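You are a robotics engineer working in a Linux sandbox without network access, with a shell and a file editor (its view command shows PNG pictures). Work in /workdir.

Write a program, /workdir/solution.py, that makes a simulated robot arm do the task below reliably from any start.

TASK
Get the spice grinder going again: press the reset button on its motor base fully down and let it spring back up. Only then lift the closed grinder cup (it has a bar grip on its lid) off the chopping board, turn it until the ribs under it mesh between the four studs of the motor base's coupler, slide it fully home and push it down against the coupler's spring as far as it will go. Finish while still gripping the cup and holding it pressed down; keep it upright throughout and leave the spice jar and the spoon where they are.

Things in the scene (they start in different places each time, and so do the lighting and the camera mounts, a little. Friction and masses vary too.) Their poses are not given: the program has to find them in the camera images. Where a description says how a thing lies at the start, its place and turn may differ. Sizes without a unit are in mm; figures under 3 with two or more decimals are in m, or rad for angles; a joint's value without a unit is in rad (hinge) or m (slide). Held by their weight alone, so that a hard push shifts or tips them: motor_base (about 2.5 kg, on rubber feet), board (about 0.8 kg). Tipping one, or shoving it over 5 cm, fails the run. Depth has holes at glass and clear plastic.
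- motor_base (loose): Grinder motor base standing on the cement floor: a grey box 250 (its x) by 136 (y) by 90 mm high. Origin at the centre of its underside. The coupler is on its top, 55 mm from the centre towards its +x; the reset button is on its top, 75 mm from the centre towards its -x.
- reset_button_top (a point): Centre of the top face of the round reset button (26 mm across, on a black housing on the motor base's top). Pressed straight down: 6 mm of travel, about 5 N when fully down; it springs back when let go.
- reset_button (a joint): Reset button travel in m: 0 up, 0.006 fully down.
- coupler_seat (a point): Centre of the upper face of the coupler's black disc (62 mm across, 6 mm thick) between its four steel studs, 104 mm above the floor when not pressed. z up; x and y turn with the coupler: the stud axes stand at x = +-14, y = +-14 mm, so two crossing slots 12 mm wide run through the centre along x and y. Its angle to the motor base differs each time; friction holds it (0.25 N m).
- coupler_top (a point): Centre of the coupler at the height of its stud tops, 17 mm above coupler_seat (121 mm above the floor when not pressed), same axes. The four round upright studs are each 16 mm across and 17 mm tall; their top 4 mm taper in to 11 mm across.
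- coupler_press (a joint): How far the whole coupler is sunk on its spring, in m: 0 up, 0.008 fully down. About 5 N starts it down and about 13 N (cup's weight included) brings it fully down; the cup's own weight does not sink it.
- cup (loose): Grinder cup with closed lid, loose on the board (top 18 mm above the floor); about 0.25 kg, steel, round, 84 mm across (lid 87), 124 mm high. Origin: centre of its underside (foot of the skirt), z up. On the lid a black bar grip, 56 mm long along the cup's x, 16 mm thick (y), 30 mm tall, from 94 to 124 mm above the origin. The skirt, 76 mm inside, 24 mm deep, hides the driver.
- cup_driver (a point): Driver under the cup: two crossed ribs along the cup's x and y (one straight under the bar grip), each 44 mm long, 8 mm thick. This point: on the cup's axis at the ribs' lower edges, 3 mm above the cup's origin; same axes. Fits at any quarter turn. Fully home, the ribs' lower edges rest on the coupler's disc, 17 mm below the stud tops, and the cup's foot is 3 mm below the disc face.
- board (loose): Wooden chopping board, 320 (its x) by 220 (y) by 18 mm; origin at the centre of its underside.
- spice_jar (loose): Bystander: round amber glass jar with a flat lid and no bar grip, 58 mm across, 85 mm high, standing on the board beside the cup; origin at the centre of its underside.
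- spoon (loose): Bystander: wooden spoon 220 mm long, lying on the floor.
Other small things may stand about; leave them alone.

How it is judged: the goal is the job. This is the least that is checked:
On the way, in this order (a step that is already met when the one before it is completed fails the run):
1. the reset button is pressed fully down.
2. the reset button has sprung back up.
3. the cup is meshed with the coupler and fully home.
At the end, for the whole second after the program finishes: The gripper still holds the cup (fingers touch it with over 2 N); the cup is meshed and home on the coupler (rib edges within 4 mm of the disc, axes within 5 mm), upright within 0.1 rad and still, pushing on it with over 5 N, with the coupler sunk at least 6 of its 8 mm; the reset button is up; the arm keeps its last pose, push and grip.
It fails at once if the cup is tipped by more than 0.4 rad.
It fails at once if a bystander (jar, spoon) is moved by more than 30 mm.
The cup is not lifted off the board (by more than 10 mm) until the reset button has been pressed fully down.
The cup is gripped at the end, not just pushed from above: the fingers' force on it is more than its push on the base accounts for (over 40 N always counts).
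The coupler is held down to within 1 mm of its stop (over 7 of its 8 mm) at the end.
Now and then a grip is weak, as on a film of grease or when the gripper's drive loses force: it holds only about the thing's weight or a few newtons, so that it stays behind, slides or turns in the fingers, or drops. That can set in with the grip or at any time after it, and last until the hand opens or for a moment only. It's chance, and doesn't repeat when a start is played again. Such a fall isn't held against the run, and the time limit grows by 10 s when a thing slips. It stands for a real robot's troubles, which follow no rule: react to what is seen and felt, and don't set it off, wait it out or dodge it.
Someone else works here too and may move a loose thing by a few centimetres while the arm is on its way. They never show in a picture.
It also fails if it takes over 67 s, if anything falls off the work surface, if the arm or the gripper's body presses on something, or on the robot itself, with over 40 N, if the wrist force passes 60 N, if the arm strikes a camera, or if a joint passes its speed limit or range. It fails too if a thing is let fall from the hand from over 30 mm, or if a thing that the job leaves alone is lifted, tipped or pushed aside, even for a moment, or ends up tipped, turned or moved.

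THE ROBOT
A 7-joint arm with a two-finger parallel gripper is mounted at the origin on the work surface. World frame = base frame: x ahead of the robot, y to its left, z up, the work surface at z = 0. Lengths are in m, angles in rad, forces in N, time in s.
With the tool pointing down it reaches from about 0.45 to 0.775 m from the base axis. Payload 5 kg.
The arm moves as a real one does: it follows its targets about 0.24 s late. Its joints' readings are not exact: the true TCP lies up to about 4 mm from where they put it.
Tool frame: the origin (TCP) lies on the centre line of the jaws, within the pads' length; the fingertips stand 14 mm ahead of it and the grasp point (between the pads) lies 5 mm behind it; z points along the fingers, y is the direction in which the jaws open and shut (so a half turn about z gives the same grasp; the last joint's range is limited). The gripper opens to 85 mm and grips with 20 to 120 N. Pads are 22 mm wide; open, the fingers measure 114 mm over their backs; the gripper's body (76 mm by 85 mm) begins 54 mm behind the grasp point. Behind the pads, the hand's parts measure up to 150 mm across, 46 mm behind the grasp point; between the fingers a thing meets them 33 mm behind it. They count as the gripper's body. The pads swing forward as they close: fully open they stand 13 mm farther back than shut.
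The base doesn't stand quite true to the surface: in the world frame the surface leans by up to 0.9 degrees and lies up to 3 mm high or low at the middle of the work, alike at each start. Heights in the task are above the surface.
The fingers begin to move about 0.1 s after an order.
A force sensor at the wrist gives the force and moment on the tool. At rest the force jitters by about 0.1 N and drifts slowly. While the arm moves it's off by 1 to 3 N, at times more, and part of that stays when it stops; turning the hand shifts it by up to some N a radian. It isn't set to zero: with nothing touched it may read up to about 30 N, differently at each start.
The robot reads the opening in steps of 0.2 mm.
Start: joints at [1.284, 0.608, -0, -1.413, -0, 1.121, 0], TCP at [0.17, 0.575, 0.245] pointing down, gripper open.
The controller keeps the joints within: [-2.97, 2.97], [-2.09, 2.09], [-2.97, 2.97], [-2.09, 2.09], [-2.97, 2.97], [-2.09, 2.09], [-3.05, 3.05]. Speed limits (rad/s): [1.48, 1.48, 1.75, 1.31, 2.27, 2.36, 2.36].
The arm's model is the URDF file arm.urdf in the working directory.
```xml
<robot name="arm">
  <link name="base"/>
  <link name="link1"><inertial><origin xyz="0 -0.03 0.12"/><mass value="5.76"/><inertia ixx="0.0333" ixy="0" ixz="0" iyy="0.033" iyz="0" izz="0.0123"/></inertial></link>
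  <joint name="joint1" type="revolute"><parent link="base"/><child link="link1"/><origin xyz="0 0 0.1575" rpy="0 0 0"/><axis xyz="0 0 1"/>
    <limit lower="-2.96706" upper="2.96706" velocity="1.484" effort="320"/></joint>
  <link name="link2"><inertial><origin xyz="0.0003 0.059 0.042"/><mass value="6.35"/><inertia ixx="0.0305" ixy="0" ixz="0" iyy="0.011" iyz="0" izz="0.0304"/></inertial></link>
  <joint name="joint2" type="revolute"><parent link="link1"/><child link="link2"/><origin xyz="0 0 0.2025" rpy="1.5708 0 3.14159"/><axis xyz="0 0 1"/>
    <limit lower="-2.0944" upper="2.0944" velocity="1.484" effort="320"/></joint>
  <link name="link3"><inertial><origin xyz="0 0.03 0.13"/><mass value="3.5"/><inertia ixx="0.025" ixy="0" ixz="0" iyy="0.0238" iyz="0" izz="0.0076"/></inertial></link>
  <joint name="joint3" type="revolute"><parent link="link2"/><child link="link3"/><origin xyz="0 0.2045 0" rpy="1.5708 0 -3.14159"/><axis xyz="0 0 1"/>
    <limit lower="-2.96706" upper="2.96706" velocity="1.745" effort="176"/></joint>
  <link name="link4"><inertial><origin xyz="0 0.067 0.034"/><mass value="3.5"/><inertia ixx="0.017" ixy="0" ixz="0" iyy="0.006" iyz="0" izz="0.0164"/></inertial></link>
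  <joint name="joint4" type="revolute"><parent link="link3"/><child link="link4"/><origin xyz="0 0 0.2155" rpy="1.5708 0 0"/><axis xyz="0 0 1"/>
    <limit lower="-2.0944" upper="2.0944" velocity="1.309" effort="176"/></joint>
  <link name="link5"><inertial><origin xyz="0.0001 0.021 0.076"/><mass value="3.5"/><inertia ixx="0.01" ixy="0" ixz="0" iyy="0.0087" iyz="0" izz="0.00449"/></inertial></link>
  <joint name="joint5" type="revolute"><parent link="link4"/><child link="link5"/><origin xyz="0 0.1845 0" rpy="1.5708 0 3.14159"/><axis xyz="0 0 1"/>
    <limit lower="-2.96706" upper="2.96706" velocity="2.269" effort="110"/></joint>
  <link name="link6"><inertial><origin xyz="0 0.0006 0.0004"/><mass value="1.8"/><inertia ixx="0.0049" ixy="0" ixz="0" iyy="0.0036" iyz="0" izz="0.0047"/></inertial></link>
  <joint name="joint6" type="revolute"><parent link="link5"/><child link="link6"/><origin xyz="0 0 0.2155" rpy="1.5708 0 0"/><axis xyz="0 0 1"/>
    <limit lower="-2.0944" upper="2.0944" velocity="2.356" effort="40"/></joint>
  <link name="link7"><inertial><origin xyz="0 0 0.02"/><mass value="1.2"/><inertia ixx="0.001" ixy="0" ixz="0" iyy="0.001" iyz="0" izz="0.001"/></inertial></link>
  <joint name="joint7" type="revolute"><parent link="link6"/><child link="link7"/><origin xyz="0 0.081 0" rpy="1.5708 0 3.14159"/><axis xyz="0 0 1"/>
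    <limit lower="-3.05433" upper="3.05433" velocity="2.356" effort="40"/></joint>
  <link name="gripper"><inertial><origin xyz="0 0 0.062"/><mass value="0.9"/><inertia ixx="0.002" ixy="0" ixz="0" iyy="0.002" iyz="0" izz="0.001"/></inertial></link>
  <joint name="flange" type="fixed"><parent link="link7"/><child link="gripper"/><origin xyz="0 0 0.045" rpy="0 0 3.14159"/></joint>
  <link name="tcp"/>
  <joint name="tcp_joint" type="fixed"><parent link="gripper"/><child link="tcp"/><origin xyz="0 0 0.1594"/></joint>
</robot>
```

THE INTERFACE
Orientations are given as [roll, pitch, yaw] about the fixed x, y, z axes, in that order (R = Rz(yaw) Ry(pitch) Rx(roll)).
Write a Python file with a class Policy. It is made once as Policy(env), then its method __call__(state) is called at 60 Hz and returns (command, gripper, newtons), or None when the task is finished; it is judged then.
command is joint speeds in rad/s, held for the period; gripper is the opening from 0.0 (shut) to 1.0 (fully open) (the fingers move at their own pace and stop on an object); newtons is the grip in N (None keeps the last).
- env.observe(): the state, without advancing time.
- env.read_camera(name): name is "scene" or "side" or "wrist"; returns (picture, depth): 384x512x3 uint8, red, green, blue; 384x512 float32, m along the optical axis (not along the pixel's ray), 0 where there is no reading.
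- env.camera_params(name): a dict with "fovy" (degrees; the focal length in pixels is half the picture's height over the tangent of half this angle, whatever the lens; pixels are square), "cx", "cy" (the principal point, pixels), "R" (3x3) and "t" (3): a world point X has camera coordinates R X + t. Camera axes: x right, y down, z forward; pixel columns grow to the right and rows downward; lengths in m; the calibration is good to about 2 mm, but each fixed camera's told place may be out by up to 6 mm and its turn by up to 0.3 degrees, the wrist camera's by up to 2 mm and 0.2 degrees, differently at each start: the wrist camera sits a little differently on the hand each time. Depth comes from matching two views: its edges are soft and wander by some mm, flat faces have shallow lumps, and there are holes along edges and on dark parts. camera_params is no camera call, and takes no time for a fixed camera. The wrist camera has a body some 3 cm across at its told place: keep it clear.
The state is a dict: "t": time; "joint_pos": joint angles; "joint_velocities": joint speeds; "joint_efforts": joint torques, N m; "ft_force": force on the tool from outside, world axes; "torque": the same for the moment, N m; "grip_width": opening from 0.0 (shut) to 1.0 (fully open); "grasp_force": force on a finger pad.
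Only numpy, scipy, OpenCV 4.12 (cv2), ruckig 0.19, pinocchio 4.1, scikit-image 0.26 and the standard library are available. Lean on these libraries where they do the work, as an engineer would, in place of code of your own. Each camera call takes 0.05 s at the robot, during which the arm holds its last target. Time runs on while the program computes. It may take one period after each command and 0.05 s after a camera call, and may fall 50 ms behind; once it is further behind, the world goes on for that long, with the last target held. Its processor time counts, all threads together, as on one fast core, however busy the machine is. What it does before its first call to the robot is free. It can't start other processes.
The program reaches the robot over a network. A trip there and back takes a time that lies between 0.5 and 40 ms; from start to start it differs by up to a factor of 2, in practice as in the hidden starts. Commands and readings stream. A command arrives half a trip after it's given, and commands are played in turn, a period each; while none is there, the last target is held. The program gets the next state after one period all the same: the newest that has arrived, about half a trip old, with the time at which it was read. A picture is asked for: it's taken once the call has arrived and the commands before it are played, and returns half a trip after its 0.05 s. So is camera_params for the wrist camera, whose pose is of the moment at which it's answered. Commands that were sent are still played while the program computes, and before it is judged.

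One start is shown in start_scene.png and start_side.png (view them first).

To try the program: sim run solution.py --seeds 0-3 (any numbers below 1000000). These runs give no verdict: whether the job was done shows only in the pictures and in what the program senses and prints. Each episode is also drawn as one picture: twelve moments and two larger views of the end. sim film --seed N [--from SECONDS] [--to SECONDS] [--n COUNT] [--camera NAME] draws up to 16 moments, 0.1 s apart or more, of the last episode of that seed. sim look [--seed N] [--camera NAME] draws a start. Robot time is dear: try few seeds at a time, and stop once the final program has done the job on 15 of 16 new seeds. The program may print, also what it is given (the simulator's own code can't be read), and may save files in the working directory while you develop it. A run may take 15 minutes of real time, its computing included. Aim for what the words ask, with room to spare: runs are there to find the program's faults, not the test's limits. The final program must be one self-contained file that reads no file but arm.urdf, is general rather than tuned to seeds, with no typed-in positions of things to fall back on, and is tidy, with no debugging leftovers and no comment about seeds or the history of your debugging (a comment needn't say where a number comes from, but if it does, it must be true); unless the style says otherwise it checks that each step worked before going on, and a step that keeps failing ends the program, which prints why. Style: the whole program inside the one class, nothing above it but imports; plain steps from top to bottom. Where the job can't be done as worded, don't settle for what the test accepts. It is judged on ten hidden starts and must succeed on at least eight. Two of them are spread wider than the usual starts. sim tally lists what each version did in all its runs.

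View /workdir/start_scene.png

View /workdir/start_side.png

```bash
cd /workdir; ls -la; sim --help; sim run --help; sim film --help; sim look --help; nproc; python3 -V
```

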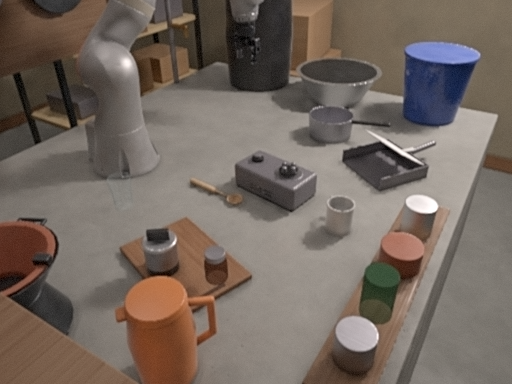

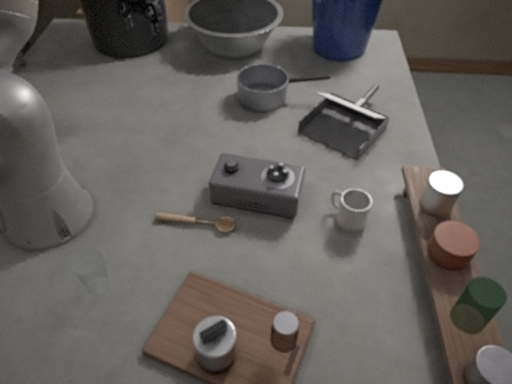

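```text
total 520
drwxr-xr-x  3 agent agent   4096 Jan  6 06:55 .
drwxr-xr-x 23 root  root    4096 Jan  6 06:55 ..
-rw-r--r--  1 agent agent   3293 Jan  1  1970 arm.urdf
drwxr-xr-x  2 agent agent   4096 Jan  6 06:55 pics
-rw-r--r--  1 agent agent 271459 Jan  1  1970 start_scene.png
-rw-r--r--  1 agent agent 240871 Jan  1  1970 start_side.png
usage: sim [-h] {run,look,film,tally} ...

positional arguments:
  {run,look,film,tally}

options:
  -h, --help            show this help message and exit
usage: sim run [-h] [--seeds SEEDS] [--film] program

positional arguments:
  program

options:
  -h, --help     show this help message and exit
  --seeds SEEDS
  --film
usage: sim film [-h] [--seed SEED] [--from START] [--to STOP] [--n N]
                [--camera CAMERA]

options:
  -h, --help       show this help message and exit
  --seed SEED
  --from START
  --to STOP
  --n N
  --camera CAMERA
usage: sim look [-h] [--seed SEED] [--camera CAMERA]

options:
  -h, --help       show this help message and exit
  --seed SEED
  --camera CAMERA
4
Python 3.13.15
```

```bash
cd /workdir; for s in 1 2 3; do sim look --seed $s; done; sim look --seed 1 --camera wrist; ls pics
cat > probe0.py <<'E'
import numpy as np, pickle, time
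class Policy:
    def __init__(s, env):
        s.env=env
        d={}
        for c in ("scene","side","wrist"):
            d[c]=(env.read_camera(c), env.camera_params(c))
        d['state']=env.observe()
        print(d['state'], {c:d[c][1] for c in ("scene","side","wrist")})
        pickle.dump(d,open(f"data/start_{int(time.time()*1000)}.pkl","wb"))
    def __call__(s,state):
        return None
E
mkdir -p data; sim run probe0.py --seeds 0-7; ls data
```

```text
picture: /workdir/pics/look_1.png
picture: /workdir/pics/look_2.png
picture: /workdir/pics/look_3.png
picture: /workdir/pics/look_4.png
look_1.png
look_2.png
look_3.png
look_4.png
seed 0: ran (1.46 s)
  peaks (forces smoothed over 0.04 s; joint_speed as a share of its limit): {'wrist_N': 0.03, 'joint_speed': 0.0}
  printed:
    {'t': 0.1583, 'joint_pos': array([ 1.28400005e+00,  6.07814942e-01,  9.11626589e-06, -1.41318821e+00,
           -1.11341623e-05,  1.12059972e+00, -2.43957148e-08]), 'joint_velocities': array([-1.88150637e-03, -7.09096226e-04, -2.00277852e-03, -4.00886333e-05,
           -2.38984998e-03, -1.88215633e-04,  4.06427633e-04]), 'joint_efforts': array([ 2.77927315e-01, -5.77348155e+01, -3.03009548e-01,  2.40831234e+01,
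           -6.46839889e-01, -4.63723711e-02,  1.86930289e-02]), 'ft_force': array([  6.78755564,  13.42371749, -22.47776914]), 'torque': array([ 0.33723699, -0.41307751, -0.14296994]), 'grasp_force': 0.0, 'grip_width': 0.9995316159250585} {'scene': {'fovy': 47.13037722028322, 'cx': 256.5648388752019, 'cy': 180.9380320363307, 'R': array([[ 0.8532486 ,  0.52149687, -0.00279972],
           [ 0.28475502, -0.47038691, -0.83525489],
           [-0.43689977,  0.71188283, -0.54985583]]), 't': array([-0.49837764, -0.05995106,  1.63403578])}, 'side': {'fovy': 46.857426584057364, 'cx': 248.3614500909689, 'cy': 193.420092057869, 'R': array([[ 0.99779103,  0.06601264,  0.00744197],
           [ 0.05240934, -0.71339571, -0.69879884],
           [-0.04082048,  0.69764524, -0.71527953]]), 't': array([-0.57155225,  0.05965043,  1.20822629])}, 'wrist': {'fovy': 54.42955104893611, 'cx': 253.6043715428047, 'cy': 187.11459202124786, 'R': array([[ 9.59367372e-01, -2.82159459e-01,  5.34351844e-04],
           [-2.70834871e-01, -9.20328307e-01,  2.82213183e-01],
           [-7.91373399e-02, -2.70890841e-01, -9.59351569e-01]]), 't': array([-0.01577323,  0.53791228,  0.54952215])}}
seed 1: ran (1.46 s)
  peaks (forces smoothed over 0.04 s; joint_speed as a share of its limit): {'wrist_N': 0.03, 'joint_speed': 0.0}
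  printed:
    {'t': 0.1583, 'joint_pos': array([ 1.28398662e+00,  6.07796424e-01, -6.65496220e-06, -1.41318883e+00,
           -6.48487469e-06,  1.12061622e+00, -8.77984994e-06]), 'joint_velocities': array([ 0.00107254,  0.00089577, -0.00072726,  0.00083179, -0.00082201,
           -0.0004551 , -0.0008798 ]), 'joint_efforts': array([ 2.91582686e-01, -5.77625827e+01, -3.58647789e-01,  2.41101264e+01,
           -6.42214920e-01, -4.68342701e-02, -2.09594088e-02]), 'ft_force': array([  2.0459429 , -12.53040717,  -5.81131121]), 'torque': array([-0.14056421,  0.03722155, -0.13973332]), 'grasp_force': 0.0, 'grip_width': 0.9995316159250585} {'scene': {'fovy': 47.13037722028322, 'cx': 256.5648388752019, 'cy': 180.9380320363307, 'R': array([[ 0.85638175,  0.51632647,  0.00415537],
           [ 0.27368825, -0.44708719, -0.85159133],
           [-0.43784133,  0.73042455, -0.5241898 ]]), 't': array([-0.50373721, -0.05463363,  1.6278703 ])}, 'side': {'fovy': 46.857426584057364, 'cx': 248.3614500909689, 'cy': 193.420092057869, 'R': array([[ 0.9990063 ,  0.04054074, -0.01851645],
           [ 0.0165664 , -0.72345646, -0.69017121],
           [-0.0413759 ,  0.68917864, -0.72340918]]), 't': array([-0.56796184,  0.0865511 ,  1.20982566])}, 'wrist': {'fovy': 54.42955104893611, 'cx': 253.6043715428047, 'cy': 187.11459202124786, 'R': array([[ 9.59367372e-01, -2.82159459e-01,  5.34351844e-04],
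           [-2.70834871e-01, -9.20328307e-01,  2.82213183e-01],
           [-7.91373399e-02, -2.70890841e-01, -9.59351569e-01]]), 't': array([-0.01577614,  0.53791169,  0.54952324])}}
seed 2: ran (1.46 s)
  peaks (forces smoothed over 0.04 s; joint_speed as a share of its limit): {'wrist_N': 0.03, 'joint_speed': 0.0}
  printed:
    {'t': 0.1583, 'joint_pos': array([ 1.28400941e+00,  6.07801314e-01,  2.39829752e-06, -1.41318799e+00,
           -4.02152685e-06,  1.12060874e+00,  3.29786365e-06]), 'joint_velocities': array([ 2.75932728e-04,  3.99599855e-04,  8.78704838e-04,  8.64029842e-04,
            6.67915828e-04, -8.55624518e-05,  3.13348358e-04]), 'joint_efforts': array([ 2.84018324e-01, -5.77662488e+01, -2.91170181e-01,  2.40680451e+01,
           -6.36209096e-01, -4.21939116e-02,  3.12241606e-02]), 'ft_force': array([ -0.62711126,  -4.8172136 , -19.12481829]), 'torque': array([ 0.1536195 ,  0.26811844, -0.07430951]), 'grasp_force': 0.0, 'grip_width': 0.9995316159250585} {'scene': {'fovy': 47.13037722028322, 'cx': 256.5648388752019, 'cy': 180.9380320363307, 'R': array([[ 0.85341477,  0.52061414, -0.0253801 ],
           [ 0.26799342, -0.48002909, -0.83531527],
           [-0.44706012,  0.70606869, -0.54918508]]), 't': array([-0.50025561, -0.06371242,  1.63637638])}, 'side': {'fovy': 46.857426584057364, 'cx': 248.3614500909689, 'cy': 193.420092057869, 'R': array([[ 0.99851332,  0.05303021,  0.01260711],
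           [ 0.04778106, -0.7402419 , -0.67064066],
           [-0.02623191,  0.67024602, -0.74167524]]), 't': array([-0.58381467,  0.0545313 ,  1.21642359])}, 'wrist': {'fovy': 54.42955104893611, 'cx': 253.6043715428047, 'cy': 187.11459202124786, 'R': array([[ 9.59367372e-01, -2.82159459e-01,  5.34351844e-04],
           [-2.70834871e-01, -9.20328307e-01,  2.82213183e-01],
           [-7.91373399e-02, -2.70890841e-01, -9.59351569e-01]]), 't': array([-0.01578064,  0.537911  ,  0.54952505])}}
seed 3: ran (1.46 s)
  peaks (forces smoothed over 0.04 s; joint_speed as a share of its limit): {'wrist_N': 0.03, 'joint_speed': 0.0}
  printed:
    {'t': 0.1583, 'joint_pos': array([ 1.28397423e+00,  6.07786113e-01,  2.33431044e-05, -1.41319566e+00,
           -1.10781627e-05,  1.12060115e+00,  1.03010187e-05]), 'joint_velocities': array([ 0.00259398, -0.00105824,  0.0018496 , -0.00027789,  0.00086041,
            0.00141969, -0.00246578]), 'joint_efforts': array([ 3.30657090e-01, -5.77511331e+01, -2.84314988e-01,  2.41180546e+01,
           -6.47782707e-01, -5.28262692e-02, -7.56625270e-04]), 'ft_force': array([6.21990231, 0.04400743, 0.51893612]), 'torque': array([ 0.00819051, -0.07749326, -0.04334037]), 'grasp_force': 0.0, 'grip_width': 0.9995316159250585} {'scene': {'fovy': 47.13037722028322, 'cx': 256.5648388752019, 'cy': 180.9380320363307, 'R': array([[ 0.85028209,  0.52625761, -0.00856082],
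           [ 0.28318428, -0.47113421, -0.83536772],
           [-0.44365192,  0.70787392, -0.54962486]]), 't': array([-0.4965634 , -0.07913719,  1.64577301])}, 'side': {'fovy': 46.857426584057364, 'cx': 248.3614500909689, 'cy': 193.420092057869, 'R': array([[ 0.99822667,  0.05889781,  0.00863471],
           [ 0.04860752, -0.72275358, -0.68939435],
           [-0.03436305,  0.68859154, -0.72433478]]), 't': array([-0.55932268,  0.06480925,  1.18873522])}, 'wrist': {'fovy': 54.42955104893611, 'cx': 253.6043715428047, 'cy': 187.11459202124786, 'R': array([[ 9.59367372e-01, -2.82159459e-01,  5.34351844e-04],
           [-2.70834871e-01, -9.20328307e-01,  2.82213183e-01],
           [-7.91373399e-02, -2.70890841e-01, -9.59351569e-01]]), 't': array([-0.01577542,  0.53791118,  0.54952255])}}
seed 4: ran (1.46 s)
  peaks (forces smoothed over 0.04 s; joint_speed as a share of its limit): {'wrist_N': 0.03, 'joint_speed': 0.0}
  printed:
    {'t': 0.1583, 'joint_pos': array([ 1.28399903e+00,  6.07786999e-01,  2.02412349e-05, -1.41319298e+00,
           -5.80422630e-06,  1.12059567e+00,  2.43538012e-05]), 'joint_velocities': array([ 0.00082343, -0.0015887 , -0.00257861,  0.0002682 ,  0.00172316,
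            0.00028122,  0.00028043]), 'joint_efforts': array([ 2.73843635e-01, -5.77213449e+01, -2.89550926e-01,  2.41095964e+01,
           -6.38293911e-01, -5.00661304e-02,  2.36351206e-02]), 'ft_force': array([-15.6478831 ,  -1.35722337,  -4.72477874]), 'torque': array([ 0.00866345,  0.49028405, -0.16354818]), 'grasp_force': 0.0, 'grip_width': 0.9995316159250585} {'scene': {'fovy': 47.13037722028322, 'cx': 256.5648388752019, 'cy': 180.9380320363307, 'R': array([[ 0.84520247,  0.53423764, -0.01493104],
           [ 0.27488095, -0.45850098, -0.84511379],
           [-0.45833749,  0.710188  , -0.53437791]]), 't': array([-0.489128  , -0.03773831,  1.63322084])}, 'side': {'fovy': 46.857426584057364, 'cx': 248.3614500909689, 'cy': 193.420092057869, 'R': array([[ 0.99361685,  0.11279484,  0.00169882],
           [ 0.08233583, -0.71484267, -0.69442117],
           [-0.07711274,  0.69012845, -0.71956678]]), 't': array([-0.54175791,  0.04616074,  1.25952325])}, 'wrist': {'fovy': 54.42955104893611, 'cx': 253.6043715428047, 'cy': 187.11459202124786, 'R': array([[ 9.59367372e-01, -2.82159459e-01,  5.34351844e-04],
           [-2.70834871e-01, -9.20328307e-01,  2.82213183e-01],
           [-7.91373399e-02, -2.70890841e-01, -9.59351569e-01]]), 't': array([-0.01577588,  0.53791205,  0.54952334])}}
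seed 5: ran (1.46 s)
  peaks (forces smoothed over 0.04 s; joint_speed as a share of its limit): {'wrist_N': 0.03, 'joint_speed': 0.0}
  printed:
    {'t': 0.1583, 'joint_pos': array([ 1.28401763e+00,  6.07806327e-01,  7.87679095e-06, -1.41321810e+00,
           -8.05585983e-06,  1.12059523e+00, -7.42282519e-06]), 'joint_velocities': array([ 0.00076031, -0.0012415 ,  0.0009629 , -0.00128436,  0.00145157,
            0.00038501, -0.00030408]), 'joint_efforts': array([ 2.73084944e-01, -5.77562068e+01, -3.09799233e-01,  2.41260022e+01,
           -6.47861641e-01, -6.51123524e-02, -3.04457072e-03]), 'ft_force': array([  3.02602883, -15.65671241,  -3.08431472]), 'torque': array([-0.93635737, -0.30520745,  0.65307981]), 'grasp_force': 0.0, 'grip_width': 0.9995316159250585} {'scene': {'fovy': 47.13037722028322, 'cx': 256.5648388752019, 'cy': 180.9380320363307, 'R': array([[ 0.85297805,  0.52178098,  0.01315522],
           [ 0.29066827, -0.45393204, -0.8422931 ],
           [-0.43352094,  0.72228133, -0.53885924]]), 't': array([-0.5101076 , -0.06473163,  1.63465137])}, 'side': {'fovy': 46.857426584057364, 'cx': 248.3614500909689, 'cy': 193.420092057869, 'R': array([[ 0.99928186,  0.03453882, -0.01558344],
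           [ 0.01387912, -0.71631693, -0.69763703],
           [-0.03525824,  0.69691974, -0.71628188]]), 't': array([-0.55816223,  0.10215526,  1.21082816])}, 'wrist': {'fovy': 54.42955104893611, 'cx': 253.6043715428047, 'cy': 187.11459202124786, 'R': array([[ 9.59367372e-01, -2.82159459e-01,  5.34351844e-04],
           [-2.70834871e-01, -9.20328307e-01,  2.82213183e-01],
           [-7.91373399e-02, -2.70890841e-01, -9.59351569e-01]]), 't': array([-0.0157788 ,  0.53791119,  0.54952426])}}
seed 6: ran (1.46 s)
  peaks (forces smoothed over 0.04 s; joint_speed as a share of its limit): {'wrist_N': 0.03, 'joint_speed': 0.0}
  printed:
    {'t': 0.1583, 'joint_pos': array([ 1.28402001e+00,  6.07782855e-01, -8.79920905e-06, -1.41321544e+00,
           -1.49869982e-06,  1.12058985e+00, -7.28836932e-06]), 'joint_velocities': array([-0.00091396,  0.00163379, -0.00031174, -0.00049277, -0.00143204,
            0.0014948 , -0.00129857]), 'joint_efforts': array([ 3.05244848e-01, -5.77391234e+01, -2.87554072e-01,  2.41225349e+01,
           -6.82376056e-01, -6.40338365e-02, -2.10979177e-02]), 'ft_force': array([-7.0383478 , 17.83987299,  2.07938782]), 'torque': array([0.46589927, 0.1672228 , 0.15969526]), 'grasp_force': 0.0, 'grip_width': 0.9995316159250585} {'scene': {'fovy': 47.13037722028322, 'cx': 256.5648388752019, 'cy': 180.9380320363307, 'R': array([[ 8.54224014e-01,  5.19905013e-01,  3.34696836e-04],
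           [ 2.81924266e-01, -4.62671366e-01, -8.40508129e-01],
           [-4.36829535e-01,  7.18076587e-01, -5.41798830e-01]]), 't': array([-0.50201715, -0.05444735,  1.6338496 ])}, 'side': {'fovy': 46.857426584057364, 'cx': 248.3614500909689, 'cy': 193.420092057869, 'R': array([[ 0.99460203,  0.10090404,  0.02419029],
           [ 0.08883087, -0.70752271, -0.70108537],
           [-0.05362717,  0.69944978, -0.71266692]]), 't': array([-0.55873682,  0.05353858,  1.22407874])}, 'wrist': {'fovy': 54.42955104893611, 'cx': 253.6043715428047, 'cy': 187.11459202124786, 'R': array([[ 9.59367372e-01, -2.82159459e-01,  5.34351844e-04],
           [-2.70834871e-01, -9.20328307e-01,  2.82213183e-01],
           [-7.91373399e-02, -2.70890841e-01, -9.59351569e-01]]), 't': array([-0.01577575,  0.53791141,  0.54952286])}}
seed 7: ran (1.46 s)
  peaks (forces smoothed over 0.04 s; joint_speed as a share of its limit): {'wrist_N': 0.03, 'joint_speed': 0.0}
  printed:
    {'t': 0.1583, 'joint_pos': array([ 1.28398570e+00,  6.07779517e-01, -2.79073688e-05, -1.41320020e+00,
            3.78388629e-05,  1.12058063e+00, -1.41752818e-06]), 'joint_velocities': array([-8.50919228e-04,  1.21641842e-03, -1.17607379e-04,  1.72424732e-04,
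           -1.51853699e-03, -5.59874456e-05,  9.99097799e-04]), 'joint_efforts': array([ 2.61592536e-01, -5.77546870e+01, -3.07910388e-01,  2.40736451e+01,
           -6.45443493e-01, -3.56694414e-02,  5.09789078e-03]), 'ft_force': array([  3.81656556, -12.47942915,   1.41065966]), 'torque': array([-0.26720384, -0.0771508 ,  0.01641046]), 'grasp_force': 0.0, 'grip_width': 0.9995316159250585} {'scene': {'fovy': 47.13037722028322, 'cx': 256.5648388752019, 'cy': 180.9380320363307, 'R': array([[ 0.86801063,  0.49566406, -0.02957513],
           [ 0.24269233, -0.47545959, -0.84559956],
           [-0.43319509,  0.72681175, -0.53299784]]), 't': array([-0.5043313 , -0.04713304,  1.61900739])}, 'side': {'fovy': 46.857426584057364, 'cx': 248.3614500909689, 'cy': 193.420092057869, 'R': array([[ 0.99896951,  0.04115707, -0.01913144],
           [ 0.01641641, -0.72064584, -0.69310899],
           [-0.04231332,  0.69208068, -0.72057888]]), 't': array([-0.54802753,  0.08269503,  1.22646893])}, 'wrist': {'fovy': 54.42955104893611, 'cx': 253.6043715428047, 'cy': 187.11459202124786, 'R': array([[ 9.59367372e-01, -2.82159459e-01,  5.34351844e-04],
           [-2.70834871e-01, -9.20328307e-01,  2.82213183e-01],
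           [-7.91373399e-02, -2.70890841e-01, -9.59351569e-01]]), 't': array([-0.01577776,  0.5379106 ,  0.54952336])}}
8 run
start_1799218542105.pkl
start_1799218542141.pkl
start_1799218542157.pkl
start_1799218543055.pkl
start_1799218548848.pkl
start_1799218548880.pkl
start_1799218548902.pkl
start_1799218550164.pkl
```

```bash
cd /workdir; cat > v0.py <<'E'
import pickle,glob,numpy as np,cv2
fs=sorted(glob.glob('data/start_*.pkl'))
def cloud(img,dep,p):
    f=192/np.tan(np.radians(p['fovy'])/2)
    v,u=np.mgrid[:384,:512]
    X=np.stack([(u-p['cx'])/f*dep,(v-p['cy'])/f*dep,dep],-1)
    return (X-p['t'])@p['R']
rows=[];hs=[]
for f in fs:
    d=pickle.load(open(f,'rb'))
    rows.append(d['side'][0][0][...,::-1])
    H=np.zeros((500,400),np.float32)-1
    for c in ('scene','side'):
        (img,dep),p=d[c]
        P=cloud(img,dep,p)[dep>0]
        i=((0.625-P[:,1])/0.0025).astype(int);j=((P[:,0]-0.1)/0.0025).astype(int)
        ok=(i>=0)&(i<500)&(j>=0)&(j<400)
        np.maximum.at(H,(i[ok],j[ok]),P[ok,2])
    h=cv2.applyColorMap(np.clip((H+.01)/.16*255,0,255).astype(np.uint8),cv2.COLORMAP_TURBO);h[H<-.5]=0
    hs.append(h)
cv2.imwrite('pics/a.png',np.vstack([np.hstack(rows[:4]),np.hstack(rows[4:])]))
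cv2.imwrite('pics/b.png',np.vstack([np.hstack(hs[:4]),np.hstack(hs[4:])]))
E
python3 v0.py
```

View /workdir/pics/a.png

View /workdir/pics/b.png

View /workdir/pics/look_4.png

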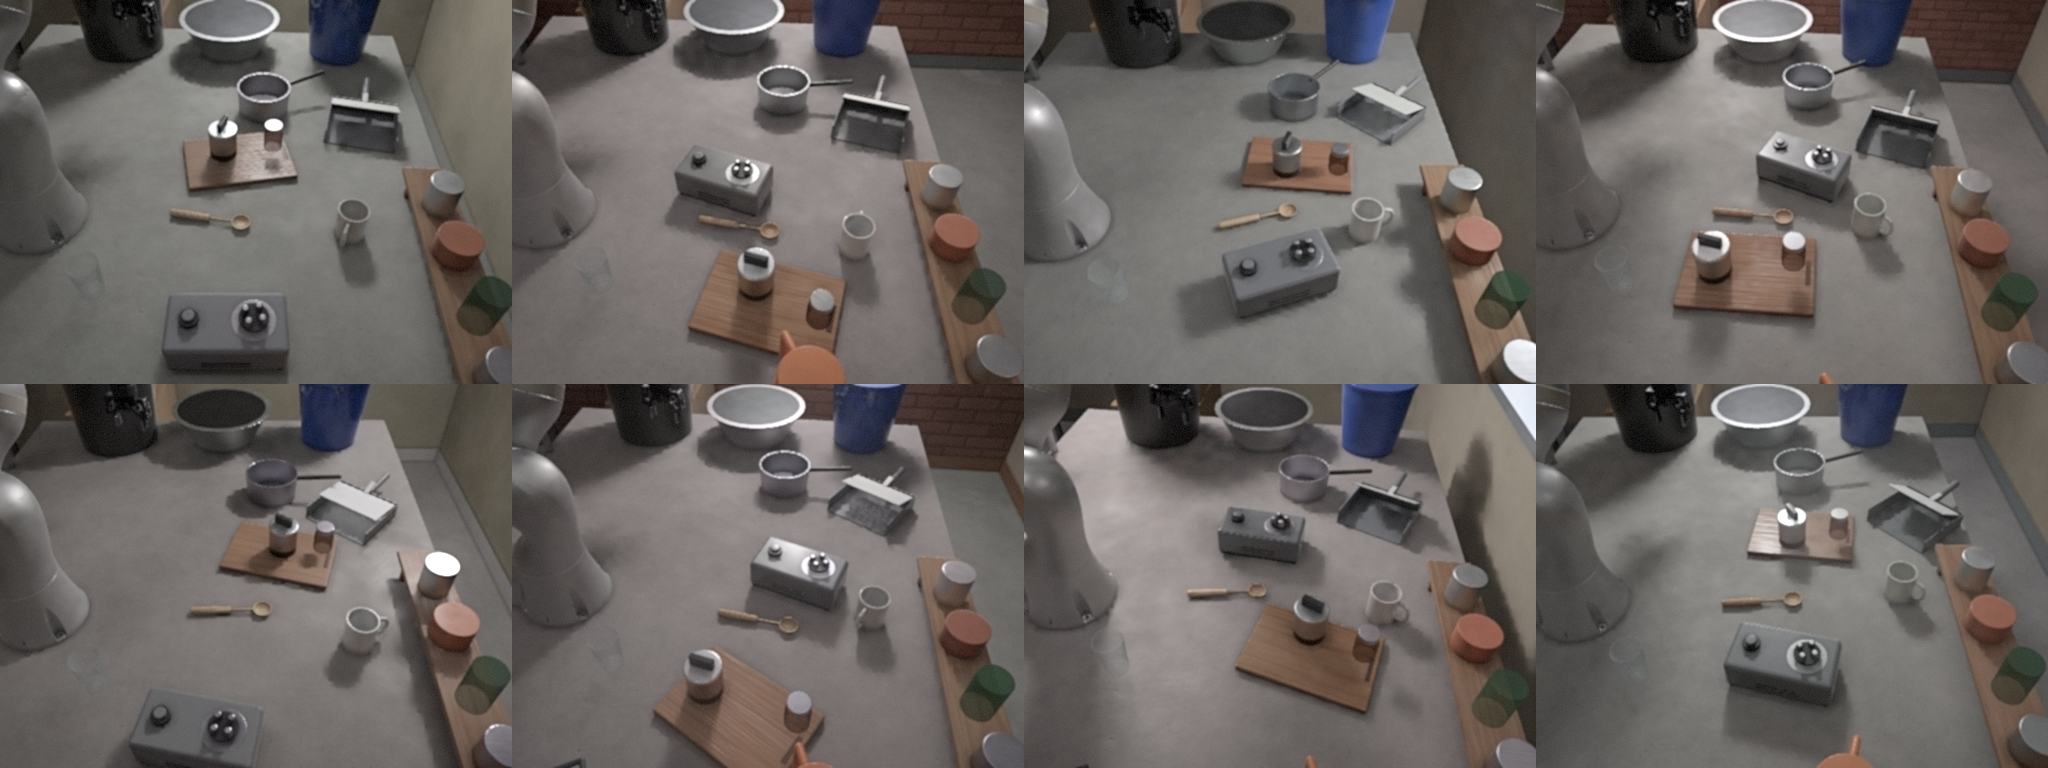

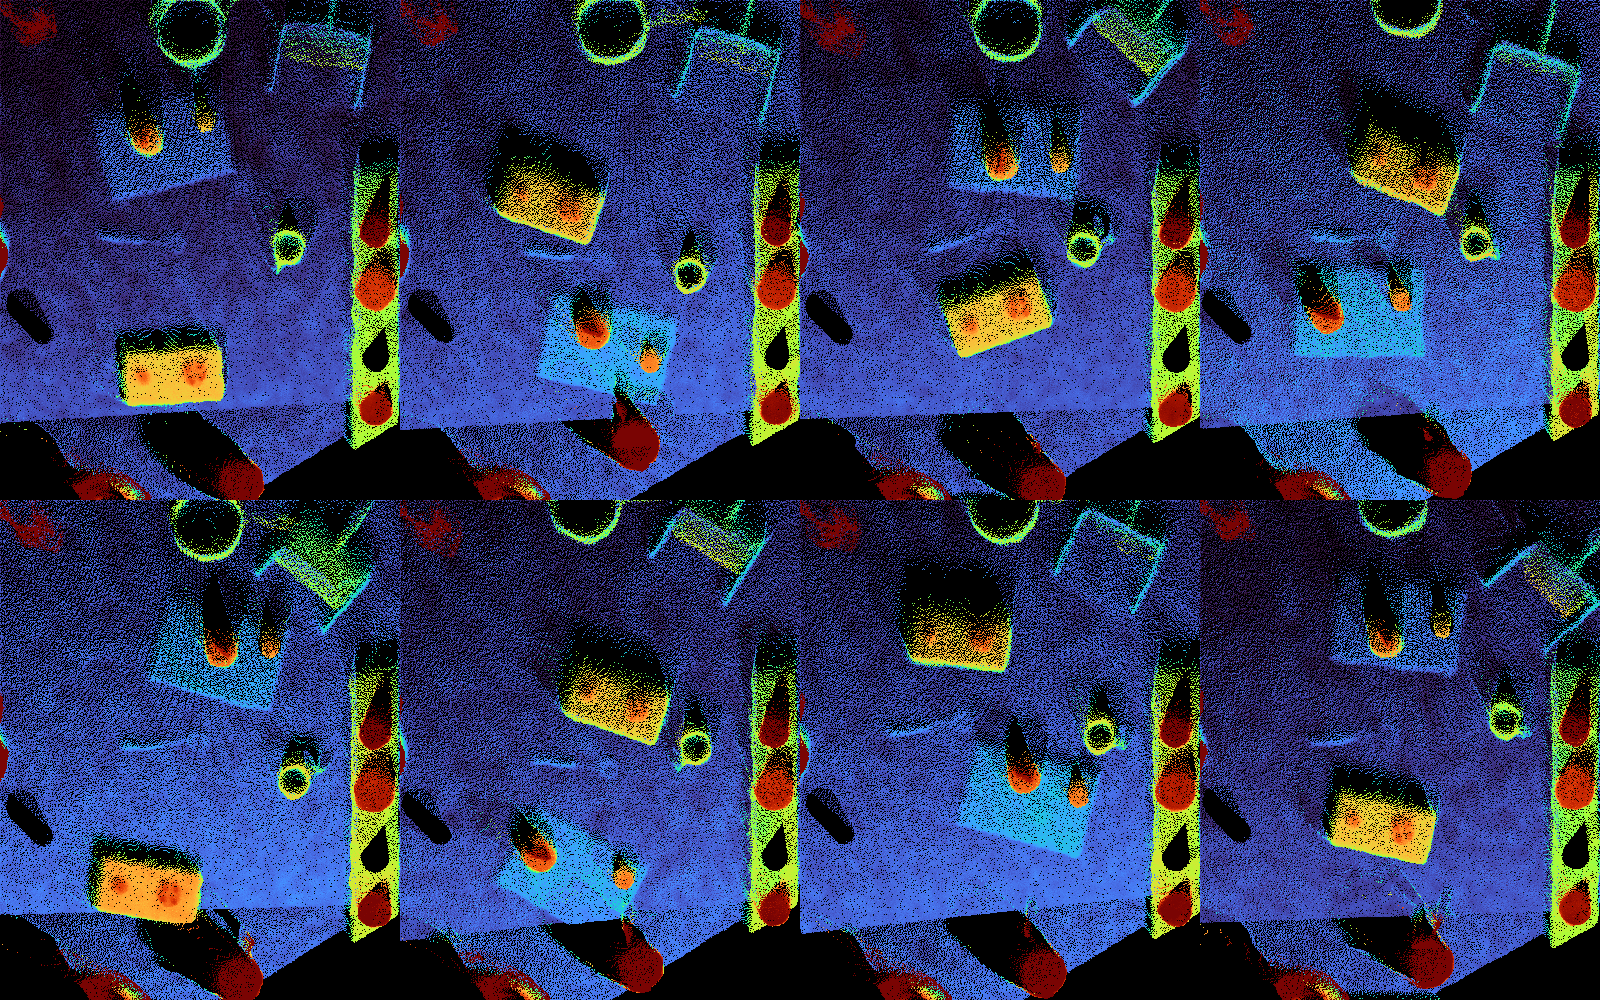

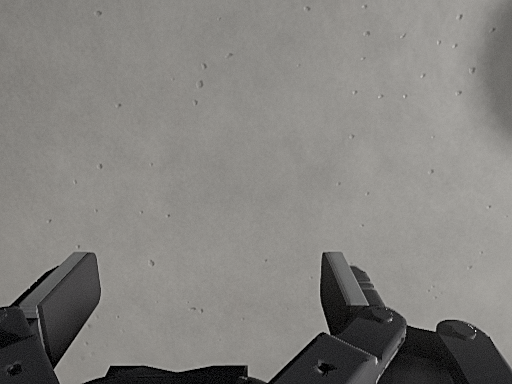

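```bash
cd /workdir; cat > v1.py <<'E'
import pickle,glob,numpy as np,cv2,pinocchio as pin,time
from scipy import ndimage
np.set_printoptions(precision=4,suppress=True)
fs=sorted(glob.glob('data/start_*.pkl'))
m=pin.buildModelFromUrdf('arm.urdf');D=m.createData();fid=m.getFrameId('tcp')
def cloud(img,dep,p):
    f=192/np.tan(np.radians(p['fovy'])/2)
    v,u=np.mgrid[:384,:512]
    X=np.stack([(u-p['cx'])/f*dep,(v-p['cy'])/f*dep,dep],-1)
    return (X-p['t'])@p['R']
for k,f in enumerate(fs):
    d=pickle.load(open(f,'rb'))
    pin.framesForwardKinematics(m,D,d['state']['joint_pos']);T=D.oMf[fid]
    p=d['wrist'][1]
    if k==0:
        print(T); print(T.rotation.T@(-p['R'].T@p['t']-T.translation)); print(T.rotation.T@p['R'].T)
        print([ -d[c][1]['R'].T@d[c][1]['t'] for c in ('scene','side')])
    for c in ('scene','side','wrist'):
        (img,dep),p=d[c]
        P=cloud(img,dep,p)[dep>0]
        if c!='wrist': P=P[(P[:,0]>.25)&(P[:,0]<.9)&(abs(P[:,1])<.5)]
        w=abs(P[:,2])<.025
        for th in (.01,.006,.004):
            A=np.c_[P[:,:2]-[.6,0],np.ones(len(P))]
            co=np.linalg.lstsq(A[w],P[w,2],rcond=None)[0];r=P[:,2]-A@co;w=abs(r)<th
        print(k,c,co,r[w].std().round(4),w.mean().round(2), 'tall',np.percentile(P[(P[:,0]>.4)][:,2],99.9) if c!='wrist' else '')
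    (img,dep),p=d['scene'];P=cloud(img,dep,p)[dep>0];P=P[(P[:,0]>.45)&(P[:,0]<.9)&(P[:,1]<0)&(P[:,2]>.17)];print('jug',P.min(0),P.max(0))
d=pickle.load(open(fs[0],'rb'))
cv2.imwrite('pics/a.png',np.hstack([cv2.applyColorMap(np.clip(d['wrist'][0][1]/.45*255,0,255).astype(np.uint8),cv2.COLORMAP_TURBO),d['wrist'][0][0][...,::-1]]))
E
python3 v1.py
```

View /workdir/pics/a.png

```text
  R =
     0.28289     0.959152 -3.01975e-06
    0.959152     -0.28289  8.27349e-06
 7.08128e-06 -5.23689e-06           -1
  p = 0.169731 0.575482 0.245329

[ 0.0712  0.0151 -0.1301]
[[ 0.0008 -0.9593 -0.2822]
 [ 1.      0.0006  0.0007]
 [-0.0005 -0.2822  0.9593]]
[array([ 1.1748, -0.941 ,  0.8342]), array([ 0.596 , -0.7388,  0.9106])]
0 scene [ 0.003  -0.0097 -0.0008] 0.002 0.6 tall 0.12132403675324425
0 side [ 0.003  -0.014  -0.0014] 0.002 0.63 tall 0.12365045904859884
0 wrist [-0.0017 -0.0196  0.0055] 0.0008 0.84 tall 
jug [ 0.4501 -0.8574  0.17  ] [ 0.9    -0.5087  0.4173]
1 scene [ 0.0032 -0.004   0.0058] 0.002 0.55 tall 0.22808797414809276
1 side [ 0.007  -0.0088  0.0036] 0.002 0.59 tall 0.22824900044819665
1 wrist [ 0.0017 -0.0195  0.0067] 0.0008 0.86 tall 
jug [ 0.4501 -0.8423  0.17  ] [ 0.8947 -0.382   0.418 ]
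2 scene [ 0.0009 -0.0051  0.0029] 0.002 0.62 tall 0.17050615584527062
2 side [ 0.0003 -0.0113  0.001 ] 0.002 0.67 tall 0.12841007597273846
2 wrist [-0.0009 -0.0196  0.0041] 0.0008 0.86 tall 
jug [ 0.4501 -0.8562  0.17  ] [ 0.9    -0.4843  0.417 ]
3 scene [-0.0023 -0.0052  0.0143] 0.0021 0.61 tall 0.1953211043830112
3 side [-0.003  -0.008  -0.0023] 0.002 0.65 tall 0.17257156753179237
3 wrist [-0.0029 -0.0189  0.0031] 0.0008 0.86 tall 
jug [ 0.45   -0.8439  0.17  ] [ 0.8747 -0.4475  0.4265]
4 scene [-0.0009 -0.0094  0.0057] 0.002 0.58 tall 0.1825709180483087
4 side [ 0.0037 -0.0078  0.0101] 0.002 0.61 tall 0.13829617039257672
4 wrist [ 0.0004 -0.019   0.0058] 0.0008 0.84 tall 
jug [ 0.4501 -0.8509  0.1701] [ 0.8997 -0.469   0.4222]
5 scene [-0.0007 -0.0098  0.0082] 0.0021 0.59 tall 0.2258766844432464
5 side [-0.002  -0.0081 -0.0012] 0.002 0.58 tall 0.1838170510625288
5 wrist [-0.0008 -0.0199  0.0064] 0.0008 0.84 tall 
jug [ 0.4501 -0.8302  0.1702] [ 0.8642 -0.4384  0.423 ]
6 scene [ 0.0055 -0.0083  0.0071] 0.002 0.61 tall 0.19447285105348375
6 side [ 0.0058 -0.0108  0.0065] 0.002 0.65 tall 0.17665874636874465
6 wrist [-0.0012 -0.0197  0.0064] 0.0008 0.85 tall 
jug [ 0.4504 -0.8455  0.17  ] [ 0.8865 -0.4493  0.4229]
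7 scene [-0.0017 -0.0055  0.0045] 0.002 0.62 tall 0.22538086840453475
7 side [ 0.0022 -0.0097 -0.003 ] 0.002 0.66 tall 0.2210707162062384
7 wrist [ 0.0002 -0.0211  0.008 ] 0.0008 0.86 tall 
jug [ 0.4501 -0.8538  0.17  ] [ 0.8999 -0.4279  0.4206]
```

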